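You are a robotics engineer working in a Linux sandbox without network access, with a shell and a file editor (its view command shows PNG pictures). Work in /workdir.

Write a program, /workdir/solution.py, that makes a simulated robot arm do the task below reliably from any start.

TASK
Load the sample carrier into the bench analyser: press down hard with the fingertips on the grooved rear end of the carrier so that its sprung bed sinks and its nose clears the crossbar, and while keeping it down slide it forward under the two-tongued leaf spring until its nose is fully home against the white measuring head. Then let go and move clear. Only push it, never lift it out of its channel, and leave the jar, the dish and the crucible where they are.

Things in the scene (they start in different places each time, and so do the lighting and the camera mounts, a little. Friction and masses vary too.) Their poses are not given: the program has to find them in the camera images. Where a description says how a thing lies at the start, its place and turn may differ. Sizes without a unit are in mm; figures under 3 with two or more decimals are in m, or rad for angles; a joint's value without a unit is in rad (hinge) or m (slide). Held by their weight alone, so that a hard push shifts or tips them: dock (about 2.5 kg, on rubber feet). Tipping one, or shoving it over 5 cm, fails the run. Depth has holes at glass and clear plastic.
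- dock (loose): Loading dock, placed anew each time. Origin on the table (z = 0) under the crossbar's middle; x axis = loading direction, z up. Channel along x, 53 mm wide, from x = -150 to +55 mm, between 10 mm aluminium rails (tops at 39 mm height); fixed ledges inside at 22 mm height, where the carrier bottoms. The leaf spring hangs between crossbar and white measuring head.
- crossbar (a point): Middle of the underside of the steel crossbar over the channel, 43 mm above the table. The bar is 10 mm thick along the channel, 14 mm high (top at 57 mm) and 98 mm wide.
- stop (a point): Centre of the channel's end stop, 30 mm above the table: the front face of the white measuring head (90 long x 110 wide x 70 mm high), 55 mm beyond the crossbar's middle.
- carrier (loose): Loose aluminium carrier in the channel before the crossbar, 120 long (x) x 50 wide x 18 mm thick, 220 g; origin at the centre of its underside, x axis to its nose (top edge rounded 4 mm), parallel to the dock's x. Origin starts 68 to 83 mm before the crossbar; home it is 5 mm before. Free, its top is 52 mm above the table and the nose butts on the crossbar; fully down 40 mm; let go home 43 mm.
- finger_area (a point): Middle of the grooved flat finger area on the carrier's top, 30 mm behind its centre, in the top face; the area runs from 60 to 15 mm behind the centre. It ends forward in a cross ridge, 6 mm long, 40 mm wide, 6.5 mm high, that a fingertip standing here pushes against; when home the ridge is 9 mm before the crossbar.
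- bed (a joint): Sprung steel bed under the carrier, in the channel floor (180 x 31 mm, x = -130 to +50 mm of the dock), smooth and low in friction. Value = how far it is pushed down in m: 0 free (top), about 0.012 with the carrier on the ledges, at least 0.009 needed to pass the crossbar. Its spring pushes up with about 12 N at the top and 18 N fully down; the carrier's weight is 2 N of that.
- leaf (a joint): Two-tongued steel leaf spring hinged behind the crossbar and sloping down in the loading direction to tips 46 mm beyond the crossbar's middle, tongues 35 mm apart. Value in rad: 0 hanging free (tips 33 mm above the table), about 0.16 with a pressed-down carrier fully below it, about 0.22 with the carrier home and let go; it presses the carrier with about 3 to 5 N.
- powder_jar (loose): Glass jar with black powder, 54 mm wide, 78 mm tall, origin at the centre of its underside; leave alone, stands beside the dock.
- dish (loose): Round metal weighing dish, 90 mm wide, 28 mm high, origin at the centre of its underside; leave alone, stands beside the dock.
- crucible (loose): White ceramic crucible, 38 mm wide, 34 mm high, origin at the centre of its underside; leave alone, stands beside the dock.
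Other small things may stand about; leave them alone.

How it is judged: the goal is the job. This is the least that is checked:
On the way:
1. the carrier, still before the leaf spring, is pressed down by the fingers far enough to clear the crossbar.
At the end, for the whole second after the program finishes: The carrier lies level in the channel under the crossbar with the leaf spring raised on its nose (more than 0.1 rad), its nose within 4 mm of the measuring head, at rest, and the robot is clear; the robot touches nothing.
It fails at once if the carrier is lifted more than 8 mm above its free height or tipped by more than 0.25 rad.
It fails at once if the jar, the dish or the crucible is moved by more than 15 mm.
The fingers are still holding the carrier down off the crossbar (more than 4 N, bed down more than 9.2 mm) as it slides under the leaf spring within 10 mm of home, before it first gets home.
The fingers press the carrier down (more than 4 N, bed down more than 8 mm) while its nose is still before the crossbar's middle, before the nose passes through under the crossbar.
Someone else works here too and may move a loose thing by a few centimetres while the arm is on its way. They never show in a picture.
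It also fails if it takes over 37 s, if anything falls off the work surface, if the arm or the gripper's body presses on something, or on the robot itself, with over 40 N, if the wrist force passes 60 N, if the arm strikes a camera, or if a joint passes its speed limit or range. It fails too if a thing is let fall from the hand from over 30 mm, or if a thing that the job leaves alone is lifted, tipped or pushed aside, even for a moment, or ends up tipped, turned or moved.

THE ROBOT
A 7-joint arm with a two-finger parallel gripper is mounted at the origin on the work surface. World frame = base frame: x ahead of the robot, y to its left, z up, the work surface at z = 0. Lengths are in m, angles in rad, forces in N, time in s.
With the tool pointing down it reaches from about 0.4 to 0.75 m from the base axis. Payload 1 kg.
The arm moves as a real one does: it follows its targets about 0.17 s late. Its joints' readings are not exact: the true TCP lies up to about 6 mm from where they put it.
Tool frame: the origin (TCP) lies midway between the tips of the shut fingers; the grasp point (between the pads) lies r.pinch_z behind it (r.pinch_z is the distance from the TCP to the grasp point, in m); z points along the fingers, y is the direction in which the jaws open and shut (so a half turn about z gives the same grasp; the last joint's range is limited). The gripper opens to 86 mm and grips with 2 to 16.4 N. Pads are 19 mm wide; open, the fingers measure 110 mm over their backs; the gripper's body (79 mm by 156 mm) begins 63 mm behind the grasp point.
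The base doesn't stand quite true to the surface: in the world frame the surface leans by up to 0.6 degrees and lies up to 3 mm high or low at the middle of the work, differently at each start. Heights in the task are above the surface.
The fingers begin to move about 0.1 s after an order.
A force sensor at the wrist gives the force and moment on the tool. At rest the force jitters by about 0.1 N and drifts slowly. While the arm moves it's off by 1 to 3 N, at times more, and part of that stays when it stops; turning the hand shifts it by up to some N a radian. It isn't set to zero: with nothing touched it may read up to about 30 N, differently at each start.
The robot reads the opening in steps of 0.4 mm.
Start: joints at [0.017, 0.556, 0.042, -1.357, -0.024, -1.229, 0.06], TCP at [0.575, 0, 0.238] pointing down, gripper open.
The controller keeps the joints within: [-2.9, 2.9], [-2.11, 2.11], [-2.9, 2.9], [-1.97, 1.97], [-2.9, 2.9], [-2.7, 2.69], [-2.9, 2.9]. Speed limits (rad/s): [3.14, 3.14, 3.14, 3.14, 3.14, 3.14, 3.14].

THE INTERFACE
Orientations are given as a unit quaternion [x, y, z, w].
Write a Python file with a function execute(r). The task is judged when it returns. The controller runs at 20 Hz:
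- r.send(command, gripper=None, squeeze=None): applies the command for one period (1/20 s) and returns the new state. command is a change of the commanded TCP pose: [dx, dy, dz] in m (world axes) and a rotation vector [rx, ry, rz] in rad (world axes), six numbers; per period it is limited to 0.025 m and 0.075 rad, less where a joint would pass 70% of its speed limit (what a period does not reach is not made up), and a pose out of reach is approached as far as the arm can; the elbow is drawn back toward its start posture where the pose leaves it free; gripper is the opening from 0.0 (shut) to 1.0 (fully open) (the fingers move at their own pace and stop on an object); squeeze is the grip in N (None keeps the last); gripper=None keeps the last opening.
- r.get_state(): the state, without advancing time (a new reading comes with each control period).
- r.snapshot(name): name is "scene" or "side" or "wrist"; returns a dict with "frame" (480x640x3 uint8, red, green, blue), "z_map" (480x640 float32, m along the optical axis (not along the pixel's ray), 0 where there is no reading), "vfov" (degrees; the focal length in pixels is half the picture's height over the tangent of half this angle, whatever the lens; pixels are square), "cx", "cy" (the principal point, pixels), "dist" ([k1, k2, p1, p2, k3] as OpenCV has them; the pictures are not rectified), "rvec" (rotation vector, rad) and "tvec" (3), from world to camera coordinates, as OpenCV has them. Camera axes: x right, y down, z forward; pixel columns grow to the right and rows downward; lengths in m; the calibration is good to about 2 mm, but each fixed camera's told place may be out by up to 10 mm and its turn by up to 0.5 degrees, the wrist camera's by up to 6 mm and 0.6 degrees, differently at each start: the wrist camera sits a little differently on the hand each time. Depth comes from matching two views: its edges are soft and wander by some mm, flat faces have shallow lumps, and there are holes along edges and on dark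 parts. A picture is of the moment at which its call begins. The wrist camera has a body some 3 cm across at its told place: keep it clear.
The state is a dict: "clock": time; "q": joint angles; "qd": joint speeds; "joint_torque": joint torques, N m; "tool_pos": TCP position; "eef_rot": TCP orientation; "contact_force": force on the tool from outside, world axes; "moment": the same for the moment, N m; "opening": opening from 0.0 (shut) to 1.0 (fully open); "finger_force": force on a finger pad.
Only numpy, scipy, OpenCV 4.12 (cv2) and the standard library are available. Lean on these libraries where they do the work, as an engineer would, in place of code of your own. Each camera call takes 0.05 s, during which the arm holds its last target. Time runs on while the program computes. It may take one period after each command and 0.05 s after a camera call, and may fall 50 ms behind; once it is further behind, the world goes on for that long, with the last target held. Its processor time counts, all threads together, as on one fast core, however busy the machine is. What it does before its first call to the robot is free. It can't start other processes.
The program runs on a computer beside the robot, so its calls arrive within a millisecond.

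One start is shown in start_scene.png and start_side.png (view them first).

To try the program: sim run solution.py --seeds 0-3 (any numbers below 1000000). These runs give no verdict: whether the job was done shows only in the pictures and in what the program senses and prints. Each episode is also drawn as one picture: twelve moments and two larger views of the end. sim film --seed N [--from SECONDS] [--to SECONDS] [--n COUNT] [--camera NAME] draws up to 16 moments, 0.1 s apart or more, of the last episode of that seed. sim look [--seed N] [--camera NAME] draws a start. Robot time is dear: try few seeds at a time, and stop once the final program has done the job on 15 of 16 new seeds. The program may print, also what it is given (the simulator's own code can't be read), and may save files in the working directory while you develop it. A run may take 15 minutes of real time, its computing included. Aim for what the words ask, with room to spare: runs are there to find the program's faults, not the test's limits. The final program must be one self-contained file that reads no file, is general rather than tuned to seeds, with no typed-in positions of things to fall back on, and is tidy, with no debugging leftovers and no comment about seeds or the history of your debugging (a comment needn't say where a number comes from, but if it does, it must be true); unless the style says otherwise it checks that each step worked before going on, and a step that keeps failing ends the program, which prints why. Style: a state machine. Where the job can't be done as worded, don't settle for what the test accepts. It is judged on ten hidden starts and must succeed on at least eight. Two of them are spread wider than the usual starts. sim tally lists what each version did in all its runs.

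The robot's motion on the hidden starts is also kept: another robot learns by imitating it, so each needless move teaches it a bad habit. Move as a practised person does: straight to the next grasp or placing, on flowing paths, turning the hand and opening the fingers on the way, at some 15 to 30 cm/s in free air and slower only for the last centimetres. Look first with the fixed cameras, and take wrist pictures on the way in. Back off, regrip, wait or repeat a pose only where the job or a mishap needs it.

View /workdir/start_scene.png

View /workdir/start_side.png

```bash
cd /workdir; ls -la; sim --help; sim run --help; sim look --help; nproc; python3 -c "import matplotlib; print(matplotlib.__version__)"
```

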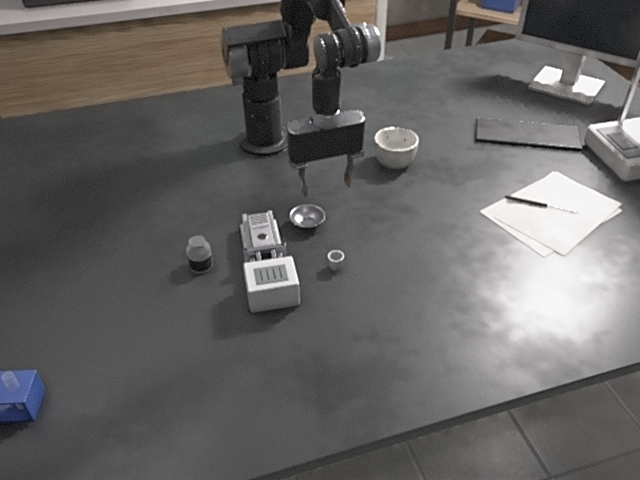

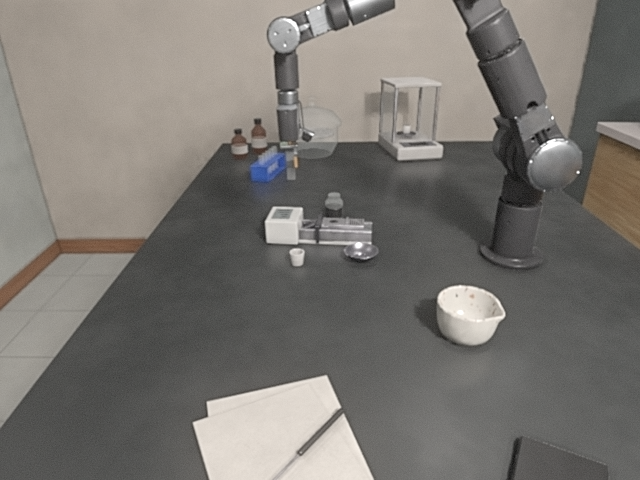

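```text
total 812
drwxr-xr-x  3 agent agent   4096 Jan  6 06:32 .
drwxr-xr-x 23 root  root    4096 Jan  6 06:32 ..
drwxr-xr-x  2 agent agent   4096 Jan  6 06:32 pics
-rw-r--r--  1 agent agent 403579 Jan  1  1970 start_scene.png
-rw-r--r--  1 agent agent 410003 Jan  1  1970 start_side.png
usage: sim [-h] {run,look,film,tally} ...

positional arguments:
  {run,look,film,tally}

options:
  -h, --help            show this help message and exit
usage: sim run [-h] [--seeds SEEDS] [--film] program

positional arguments:
  program

options:
  -h, --help     show this help message and exit
  --seeds SEEDS
  --film
usage: sim look [-h] [--seed SEED] [--camera CAMERA]

options:
  -h, --help       show this help message and exit
  --seed SEED
  --camera CAMERA
4
Traceback (most recent call last):
  File "<string>", line 1, in <module>
    import matplotlib; print(matplotlib.__version__)
    ^^^^^^^^^^^^^^^^^
ModuleNotFoundError: No module named 'matplotlib'
```

```bash
cd /workdir; sim look --seed 0 --camera wrist; for s in 1 2 3 4 5 6; do sim look --seed $s --camera scene; done; ls pics
```

```text
picture: /workdir/pics/look_1.png
picture: /workdir/pics/look_2.png
picture: /workdir/pics/look_3.png
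picture: /workdir/pics/look_4.png
picture: /workdir/pics/look_5.png
picture: /workdir/pics/look_6.png
picture: /workdir/pics/look_7.png
look_1.png
look_2.png
look_3.png
look_4.png
look_5.png
look_6.png
look_7.png
```

```bash
cd /workdir; python3 -c "
import cv2,numpy as np
I=[cv2.imread(f'pics/look_{i}.png') for i in range(2,8)]
print(I[0].shape)
cv2.imwrite('m.png',np.vstack([np.hstack(I[:3]),np.hstack(I[3:])]))"
```

View /workdir/m.png

View /workdir/pics/look_1.png

```text
(480, 640, 3)
```

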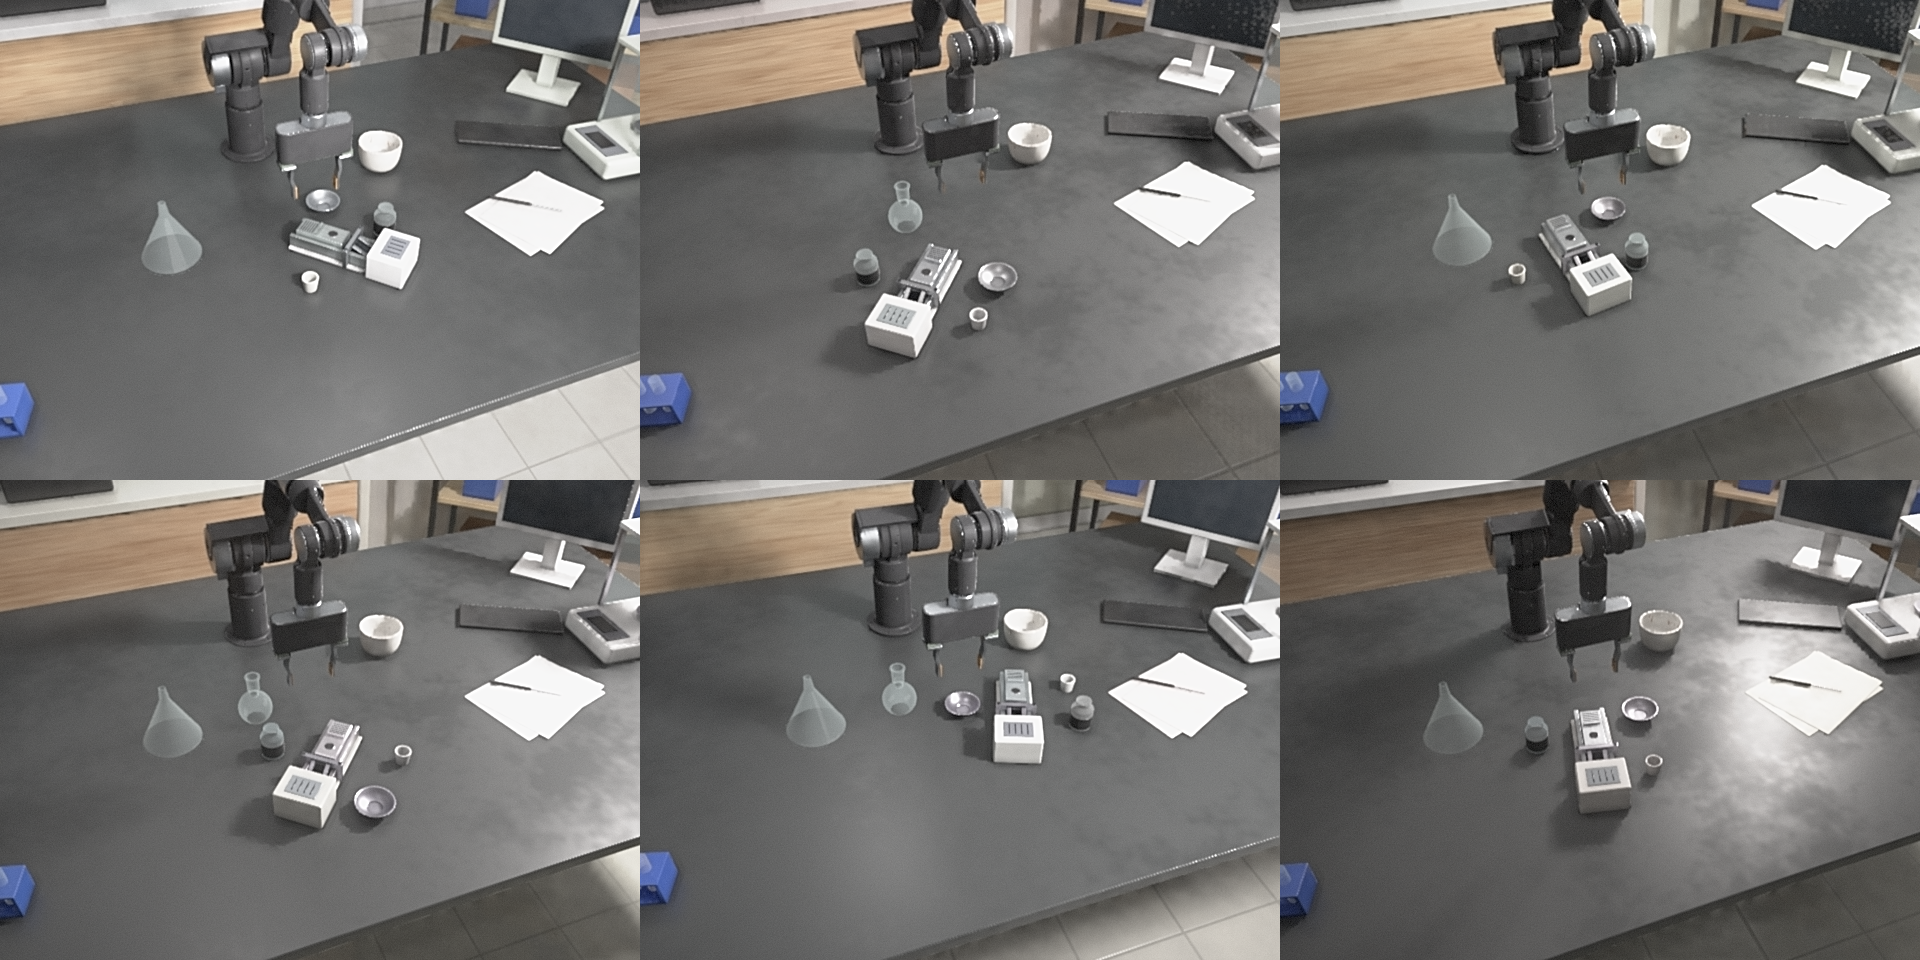

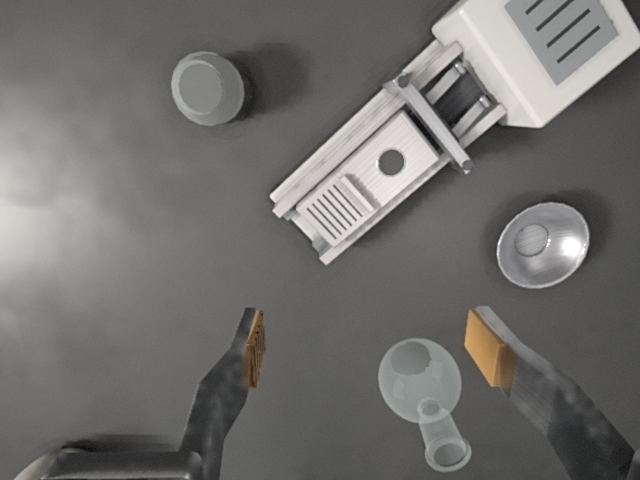

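```bash
cd /workdir; mkdir -p data; cat > grab.py <<'E'
import pickle, os, numpy as np
def execute(r):
    d={n:r.snapshot(n) for n in ("scene","side","wrist")}
    d['state']=r.get_state()
    k=len([f for f in os.listdir('data') if f.startswith('s')])
    tag=int(abs(d['scene']['tvec'][0])*1e6)
    pickle.dump(d,open(f'data/s{tag}.pkl','wb'))
    print(tag, r.pinch_z, d['state'])
    for n in ("scene","side","wrist"): print(n,{k:v for k,v in d[n].items() if k not in('frame','z_map')})
E
sim run grab.py --seeds 0-7 | cut -c1-1200 | head -80; ls data
```

```text
seed 0: ran (1.45 s)
  peaks (forces smoothed over 0.04 s; joint_speed as a share of its limit): {'wrist_N': 0.14, 'joint_speed': 0.0}
  printed:
    216682 0.0115 {'clock': 0.15, 'q': array([ 0.01688278,  0.55583057,  0.04372344, -1.36549403, -0.02147261,
           -1.22922871,  0.06029268]), 'qd': array([ 3.92802727e-04,  1.60159656e-04, -9.01131838e-04,  7.72138590e-05,
            1.34796753e-03,  4.84441453e-05,  1.77339920e-04]), 'joint_torque': array([-2.68995817e-01, -4.00329013e+01, -1.79606002e+00,  9.01143670e+00,
           -6.91927897e-01, -1.70713615e-02, -7.60849172e-02]), 'tool_pos': array([0.57142379, 0.00145672, 0.23546091]), 'eef_rot': array([ 9.99989900e-01,  5.57385359e-04, -4.29848035e-03, -1.18822587e-03]), 'contact_force': array([  6.23039764,  12.24993038, -20.28802146]), 'moment': array([ 0.23324748, -0.17451271, -0.03565399]), 'finger_force': 0.0, 'opening': 0.9988543371522095}
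    scene {'vfov': 41.25731558656231, 'cx': 325.50784011479305, 'cy': 236.2191725448559, 'dist': array([0.04209846, 0.        , 0.        , 0.        , 0.        ]), 'rvec': array([ 1.94119321,  1.37634664, -0.60248052]), 'tvec': array([-0.21668243, -0.26370271,  1.90843953])}
    side {'vfov': 55.50582337896424, 'cx': 320.7300096779947, 'cy': 241.38784767222418, 'dist': array([-0.04007843,  0.        ,  0.        ,  0.        ,  0.        ]), 'rvec': array([ 0.09838748, -2.64565497,  1.66337988]), 'tvec': array([0.52989848, 0.06342886, 1.17412409])}
    wrist {'vfov': 64.23180576262942, 'cx': 316.81470640288245, 'cy': 238.951258058415, 'dist': array([-0.0003228,  0.       ,  0.       ,  0.       ,  0.       ]), 'rvec': array([-2.05197882,  2.04618323,  0.33336518]), 'tvec': array([0.01888014, 0.50040224, 0.56691627])}
seed 1: ran (1.45 s)
  peaks (forces smoothed over 0.04 s; joint_speed as a share of its limit): {'wrist_N': 0.13, 'joint_speed': 0.0}
  printed:
    232538 0.0115 {'clock': 0.15, 'q': array([ 0.016815  ,  0.55583248,  0.04364505, -1.35699103, -0.02149855,
           -1.22935484,  0.06027954]), 'qd': array([-0.00079575, -0.00015473, -0.00124412, -0.00078518, -0.00034331,
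           -0.00087916,  0.00027661]), 'joint_torque': array([-1.86907346e-01, -3.98474637e+01, -1.71267915e+00,  1.26836149e+01,
           -6.45847136e-01,  4.98198188e-02, -1.44149048e-02]), 'tool_pos': array([0.57501286, 0.0014993 , 0.23827088]), 'eef_rot': array([ 9.99998959e-01,  4.09173121e-04, -1.16797693e-04, -1.37909330e-03]), 'contact_force': array([  1.80831075, -11.26812533,  -5.15691688]), 'moment': array([-0.02500992,  0.07090664, -0.17942189]), 'finger_force': 0.0, 'opening': 0.9988543371522095}
    scene {'vfov': 41.25731558656231, 'cx': 325.50784011479305, 'cy': 236.2191725448559, 'dist': array([0.04209846, 0.        , 0.        , 0.        , 0.        ]), 'rvec': array([ 1.93689362,  1.34296402, -0.61175513]), 'tvec': array([-0.23253882, -0.26720388,  1.89090153])}
    side {'vfov': 55.50582337896424, 'cx': 320.7300096779947, 'cy': 241.38784767222418, 'dist': array([-0.04007843,  0.        ,  0.        ,  0.        ,  0.        ]), 'rvec': array([ 0.04037036, -2.63676972,  1.65465558]), 'tvec': array([0.52712509, 0.04003277, 1.19661382])}
    wrist {'vfov': 64.23180576262942, 'cx': 316.81470640288245, 'cy': 238.951258058415, 'dist': array([-0.0003228,  0.       ,  0.       ,  0.       ,  0.       ]), 'rvec': array([-2.05666353,  2.05138304,  0.32590712]), 'tvec': array([0.01917486, 0.50623992, 0.56676965])}
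seed 2: ran (1.45 s)
  peaks (forces smoothed over 0.04 s; joint_speed as a share of its limit): {'wrist_N': 0.14, 'joint_speed': 0.0}
  printed:
    208919 0.0115 {'clock': 0.15, 'q': array([ 0.01693201,  0.55583683,  0.04375582, -1.36548236, -0.02149948,
           -1.22925327,  0.06028979]), 'qd': array([ 0.00075727, -0.00087137,  0.0010613 , -0.00015136, -0.0002385 ,
            0.00056519,  0.00150994]), 'joint_torque': array([-2.17702442e-01, -4.01635309e+01, -1.81487943e+00,  8.99031569e+00,
           -5.51847826e-01, -3.42632787e-02,  2.75486846e-04]), 'tool_pos': array([0.57142429, 0.00149333, 0.23546061]), 'eef_rot': array([ 9.99989842e-01,  6.01674567e-04, -4.30744588e-03, -1.18350622e-03]), 'contact_force': array([ -0.61817596,  -4.39357816, -17.39892563]), 'moment': array([ 0.31946157, -0.02618034, -0.00785592]), 'finger_force': 0.0, 'opening': 0.9988543371522095}
    scene {'vfov': 41.25731558656231, 'cx': 325.50784011479305, 'cy': 236.2191725448559, 'dist': array([0.04209846, 0.        , 0.        , 0.        , 0.        ]), 'rvec': array([ 1.95173661,  1.37299095, -0.62141205]), 'tvec': array([-0.20891903, -0.2859538 ,  1.90679454])}
    side {'vfov': 55.50582337896424, 'cx': 320.7300096779947, 'cy': 241.38784767222418, 'dist': array([-0.04007843,  0.        ,  0.        ,  0.        ,  0.        ]), 'rvec': array([ 0.0913436 , -2.64461904,  1.623511  ]), 'tvec': array([0.5478805 , 0.05362738, 1.19941082])}
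    wrist {'vfov': 64.23180576262942, 'cx': 316.81470640288245, 'cy': 238.951258058415, 'dist': array([-0.0003228,  0.       ,  0.       ,  0.       ,  0.       ]), 'rvec': array([-2.05201979,  2.04618033,  0.33334741]), 'tvec': array([0.01886853, 0.5004246 , 0.56691148])}
seed 3: ran (1.45 s)
  peaks (forces smoothed over 0.04 s; joint_speed as a share of its limit): {'wrist_N': 0.15, 'joint_speed': 0.0}
  printed:
    201686 0.0115 {'clock': 0.15, 'q': array([ 0.01675553,  0.5558436 ,  0.04372697, -1.36541151, -0.0214811 ,
           -1.22915535,  0.06027533]), 'qd': array([-2.97050862e-04, -1.87982064e-05, -4.87466154e-04, -9.06674172e-04,
           -5.34474599e-04,  9.16458665e-04, -7.69207277e-04]), 'joint_torque': array([  0.06624718, -40.26959686,  -1.72184567,   8.96317541,
            -0.57581755,  -0.10155503,  -0.05568623]), 'tool_pos': array([0.57148194, 0.00138602, 0.23548053]), 'eef_rot': array([ 9.99990232e-01,  5.04426556e-04, -4.22687324e-03, -1.18980356e-03]), 'contact_force': array([5.53244665, 0.03941038, 0.39055029]), 'moment': array([ 0.00789939, -0.08010556,  0.01261989]), 'finger_force': 0.0, 'opening': 0.9988543371522095}
    scene {'vfov': 41.25731558656231, 'cx': 325.50784011479305, 'cy': 236.2191725448559, 'dist': array([0.04209846, 0.        , 0.        , 0.        , 0.        ]), 'rvec': array([ 1.95686813,  1.38245601, -0.60816221]), 'tvec': array([-0.20168614, -0.29956082,  1.90609148])}
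    side {'vfov': 55.50582337896424, 'cx': 320.7300096779947, 'cy': 241.38784767222418, 'dist': array([-0.04007843,  0.        ,  0.        ,  0.        ,  0.        ]), 'rvec': array([ 0.0715826 , -2.60290851,  1.69820047]), 'tvec': array([0.51363552, 0.07370169, 1.19428465])}
    wrist {'vfov': 64.23180576262942, 'cx': 316.81470640288245, 'cy': 238.951258058415, 'dist': array([-0.0003228,  0.       ,  0.       ,  0.       ,  0.       ]), 'rvec': array([-2.051996  ,  2.04634451,  0.33324238]), 'tvec': array([0.01887155, 0.50050457, 0.566884  ])}
seed 4: ran (1.45 s)
  peaks (forces smoothed over 0.04 s; joint_speed as a share of its limit): {'wrist_N': 0.16, 'joint_speed': 0.0}
  printed:
    219989 0.0115 {'clock': 0.15, 'q': array([ 0.01677816,  0.55583632,  0.04362459, -1.36551383, -0.02151053,
           -1.22929736,  0.06031311]), 'qd': array([-2.08642412e-03,  5.28900542e-05, -1.32910883e-03, -8.81747484e-04,
            4.15498624e-04, -1.65349578e-03,  5.34107744e-05]), 'joint_torque': array([-1.37294696e-01, -3.97956066e+01, -1.74008851e+00,  8.97715842e+00,
           -6.36363113e-01, -3.22470544e-02,  1.35962141e-02]), 'tool_pos': array([0.5713875 , 0.00133378, 0.23545826]), 'eef_rot': array([ 9.99989808e-01,  4.59450868e-04, -4.34388107e-03, -1.14204842e-03]), 'contact_force': array([-13.88455235,  -1.09383243,  -4.17464805]), 'moment': array([ 0.00079793,  0.38533598, -0.08496567]), 'finger_force': 0.0, 'opening': 0.9988543371522095}
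    scene {'vfov': 41.25731558656231, 'cx': 325.50784011479305, 'cy': 236.2191725448559, 'dist': array([0.04209846, 0.        , 0.        , 0.        , 0.        ]), 'rvec': array([ 1.93538037,  1.35946024, -0.64165721]), 'tvec': array([-0.21998938, -0.23664223,  1.91573736])}
    side {'vfov': 55.50582337896424, 'cx': 320.7300096779947, 'cy': 241.38784767222418, 'dist': array([-0.04007843,  0.        ,  0.        ,  0.        ,  0.        ]), 'rvec': array([-0.03688683,  2.66704063, -1.65616065]), 'tvec': array([0.50758618, 0.06262527, 1.19293641])}
    wrist {'vfov': 64.23180576262942, 'cx': 316.81470640288245, 'cy': 238.951258058415, 'dist': array([-0.0003228,  0.       ,  0.       ,  0.       ,  0.       ]), 'rvec': array([-2.05178954,  2.0462508 ,  0.33340863]), 'tvec': array([0.01885295, 0.50033837, 0.56693387])}
seed 5: ran (1.45 s)
  peaks (forces smoothed over 0.04 s; joint_speed as a share of its limit): {'wrist_N': 0.13, 'joint_speed': 0.0}
  printed:
    204041 0.0115 {'clock': 0.15, 'q': array([ 0.01696016,  0.55582501,  0.04375876, -1.36546701, -0.02146829,
           -1.22923286,  0.06029924]), 'qd': array([ 0.00127682,  0.00136523, -0.0009369 , -0.00076584,  0.00044323,
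           -0.00133193, -0.00071462]), 'joint_torque': array([-3.17117024e-01, -4.00463111e+01, -1.86795790e+00,  8.99587372e+00,
           -6.64939587e-01, -6.06049037e-03,  7.58646718e-02]), 'tool_pos': array([0.57143686, 0.0015206 , 0.23547087]), 'eef_rot': array([ 9.99989917e-01,  6.06816556e-04, -4.28463049e-03, -1.19996984e-03]), 'contact_force': array([  2.72316427, -14.25430547,  -2.6769353 ]), 'moment': array([-0.94446388, -0.24015626,  0.25920873]), 'finger_force': 0.0, 'opening': 0.9988543371522095}
    scene {'vfov': 41.25731558656231, 'cx': 325.50784011479305, 'cy': 236.2191725448559, 'dist': array([0.04209846, 0.        , 0.        , 0.        , 0.        ]), 'rvec': array([ 1.92657651,  1.38474651, -0.59918327]), 'tvec': array([-0.20404174, -0.27937349,  1.90524415])}
    side {'vfov': 55.50582337896424, 'cx': 320.7300096779947, 'cy': 241.38784767222418, 'dist': array([-0.04007843,  0.        ,  0.        ,  0.        ,  0.        ]), 'rvec': array([ 0.0421094 , -2.61766501,  1.64936066]), 'tvec': array([0.52372334, 0.05826243, 1.18762564])}
    wrist {'vfov': 64.23180576262942, 'cx': 316.81470640288245, 'cy': 238.951258058415, 'dist': array([-0.0003228,  0.       ,  0.       ,  0.       ,  0.       ]), 'rvec': array([-2.05204015,  2.04612917,  0.33337401]), 'tvec': array([0.01887521, 0.50040603, 0.56691762])}
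seed 6: ran (1.45 s)
  peaks (forces smoothed over 0.04 s; joint_speed as a share of its limit): {'wrist_N': 0.14, 'joint_speed': 0.0}
  printed:
    224091 0.0115 {'clock': 0.15, 'q': array([ 0.01683507,  0.55581215,  0.04370521, -1.36552171, -0.02145744,
           -1.22929144,  0.06028946]), 'qd': array([-1.68780628e-03,  2.33273598e-05, -3.41825473e-04, -1.50015911e-03,
           -9.01047910e-04,  4.25775089e-03,  1.12476506e-03]), 'joint_torque': array([ -0.17768281, -39.85956413,  -1.60573776,   9.02519425,
            -0.6571114 ,  -0.0413557 ,   0.05896465]), 'tool_pos': array([0.57139155, 0.00142293, 0.23546286]), 'eef_rot': array([ 9.99989761e-01,  5.25158509e-04, -4.33471522e-03, -1.18818736e-03]), 'contact_force': array([-6.31797368, 16.06518993,  1.78981729]), 'moment': array([ 0.43179849,  0.23309439, -0.52688196]), 'finger_force': 0.0, 'opening': 0.9988543371522095}
    scene {'vfov': 41.25731558656231, 'cx': 325.50784011479305, 'cy': 236.2191725448559, 'dist': array([0.04209846, 0.        , 0.        , 0.        , 0.        ]), 'rvec': array([ 1.94572775,  1.36398141, -0.61074641]), 'tvec': array([-0.22409186, -0.26807898,  1.90698554])}
    side {'vfov': 55.50582337896424, 'cx': 320.7300096779947, 'cy': 241.38784767222418, 'dist': array([-0.04007843,  0.        ,  0.        ,  0.        ,  0.        ]), 'rvec': array([ 0.07703297, -2.64303951,  1.69617038]), 'tvec': array([0.50859054, 0.09189297, 1.19429755])}
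    wrist {'vfov': 64.23180576262942, 'cx': 316.81470640288245, 'cy': 238.951258058415, 'dist': array([-0.0003228,  0.       ,  0.       ,  0.       ,  0.       ]), 'rvec': array([-2.05185193,  2.0461742 ,  0.33343243]), 'tvec': array([0.0188607 , 0.50032818, 0.5669369 ])}
seed 7: ran (1.45 s)
  peaks (forces smoothed over 0.04 s; joint_speed as a share of its limit): {'wrist_N': 0.14, 'joint_speed': 0.0}
  printed:
    219885 0.0115 {'clock': 0.15, 'q': array([ 0.01690049,  0.55580084,  0.04373759, -1.36542552, -0.02145268,
           -1.22920598,  0.06029972]), 'qd': array([ 9.79640653e-04,  1.51245716e-04, -7.16893191e-04, -1.78440731e-03,
            7.72446465e-05,  8.78488719e-04, -3.55899182e-04]), 'joint_torque': array([-3.93821192e-01, -4.01581728e+01, -1.86173278e+00,  8.99293562e+00,
           -5.96329471e-01, -4.19075605e-02,  3.66655062e-02]), 'tool_pos': array([0.57146198, 0.00148138, 0.23549871]), 'eef_rot': array([ 9.99990132e-01,  5.64625832e-04, -4.23873103e-03, -1.20400674e-03]), 'contact_force': array([  3.31539867, -11.13505883,   1.06756545]), 'moment': array([-0.2341538 , -0.09225941, -0.13758487]), 'finger_force': 0.0, 'opening': 0.9988543371522095}
    scene {'vfov': 41.25731558656231, 'cx': 325.50784011479305, 'cy': 236.2191725448559, 'dist': array([0.04209846, 0.        , 0.        , 0.        , 0.        ]), 'rvec': array([ 1.96414845,  1.33498428, -0.61704464]), 'tvec': array([-0.21988581, -0.266285  ,  1.87919987])}
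    side {'vfov': 55.50582337896424, 'cx': 320.7300096779947, 'cy': 241.38784767222418, 'dist': array([-0.04007843,  0.        ,  0.        ,  0.        ,  0.        ]), 'rvec': array([ 0.03260275, -2.64470251,  1.60329331]), 'tvec': array([0.51820509, 0.02091677, 1.1803075 ])}
    wrist {'vfov': 64.23180576262942, 'cx': 316.81470640288245, 'cy': 238.951258058415, 'dist': array([-0.0003228,  0.       ,  0.       ,  0.       ,  0.       ]), 'rvec': array([-2.05206517,  2.04619176,  0.33331756]), 'tvec': array([0.01888701, 0.50045225, 0.56689424])}
s201686.pkl
s204041.pkl
s208919.pkl
s216682.pkl
s219885.pkl
s219989.pkl
s224091.pkl
s232538.pkl
```

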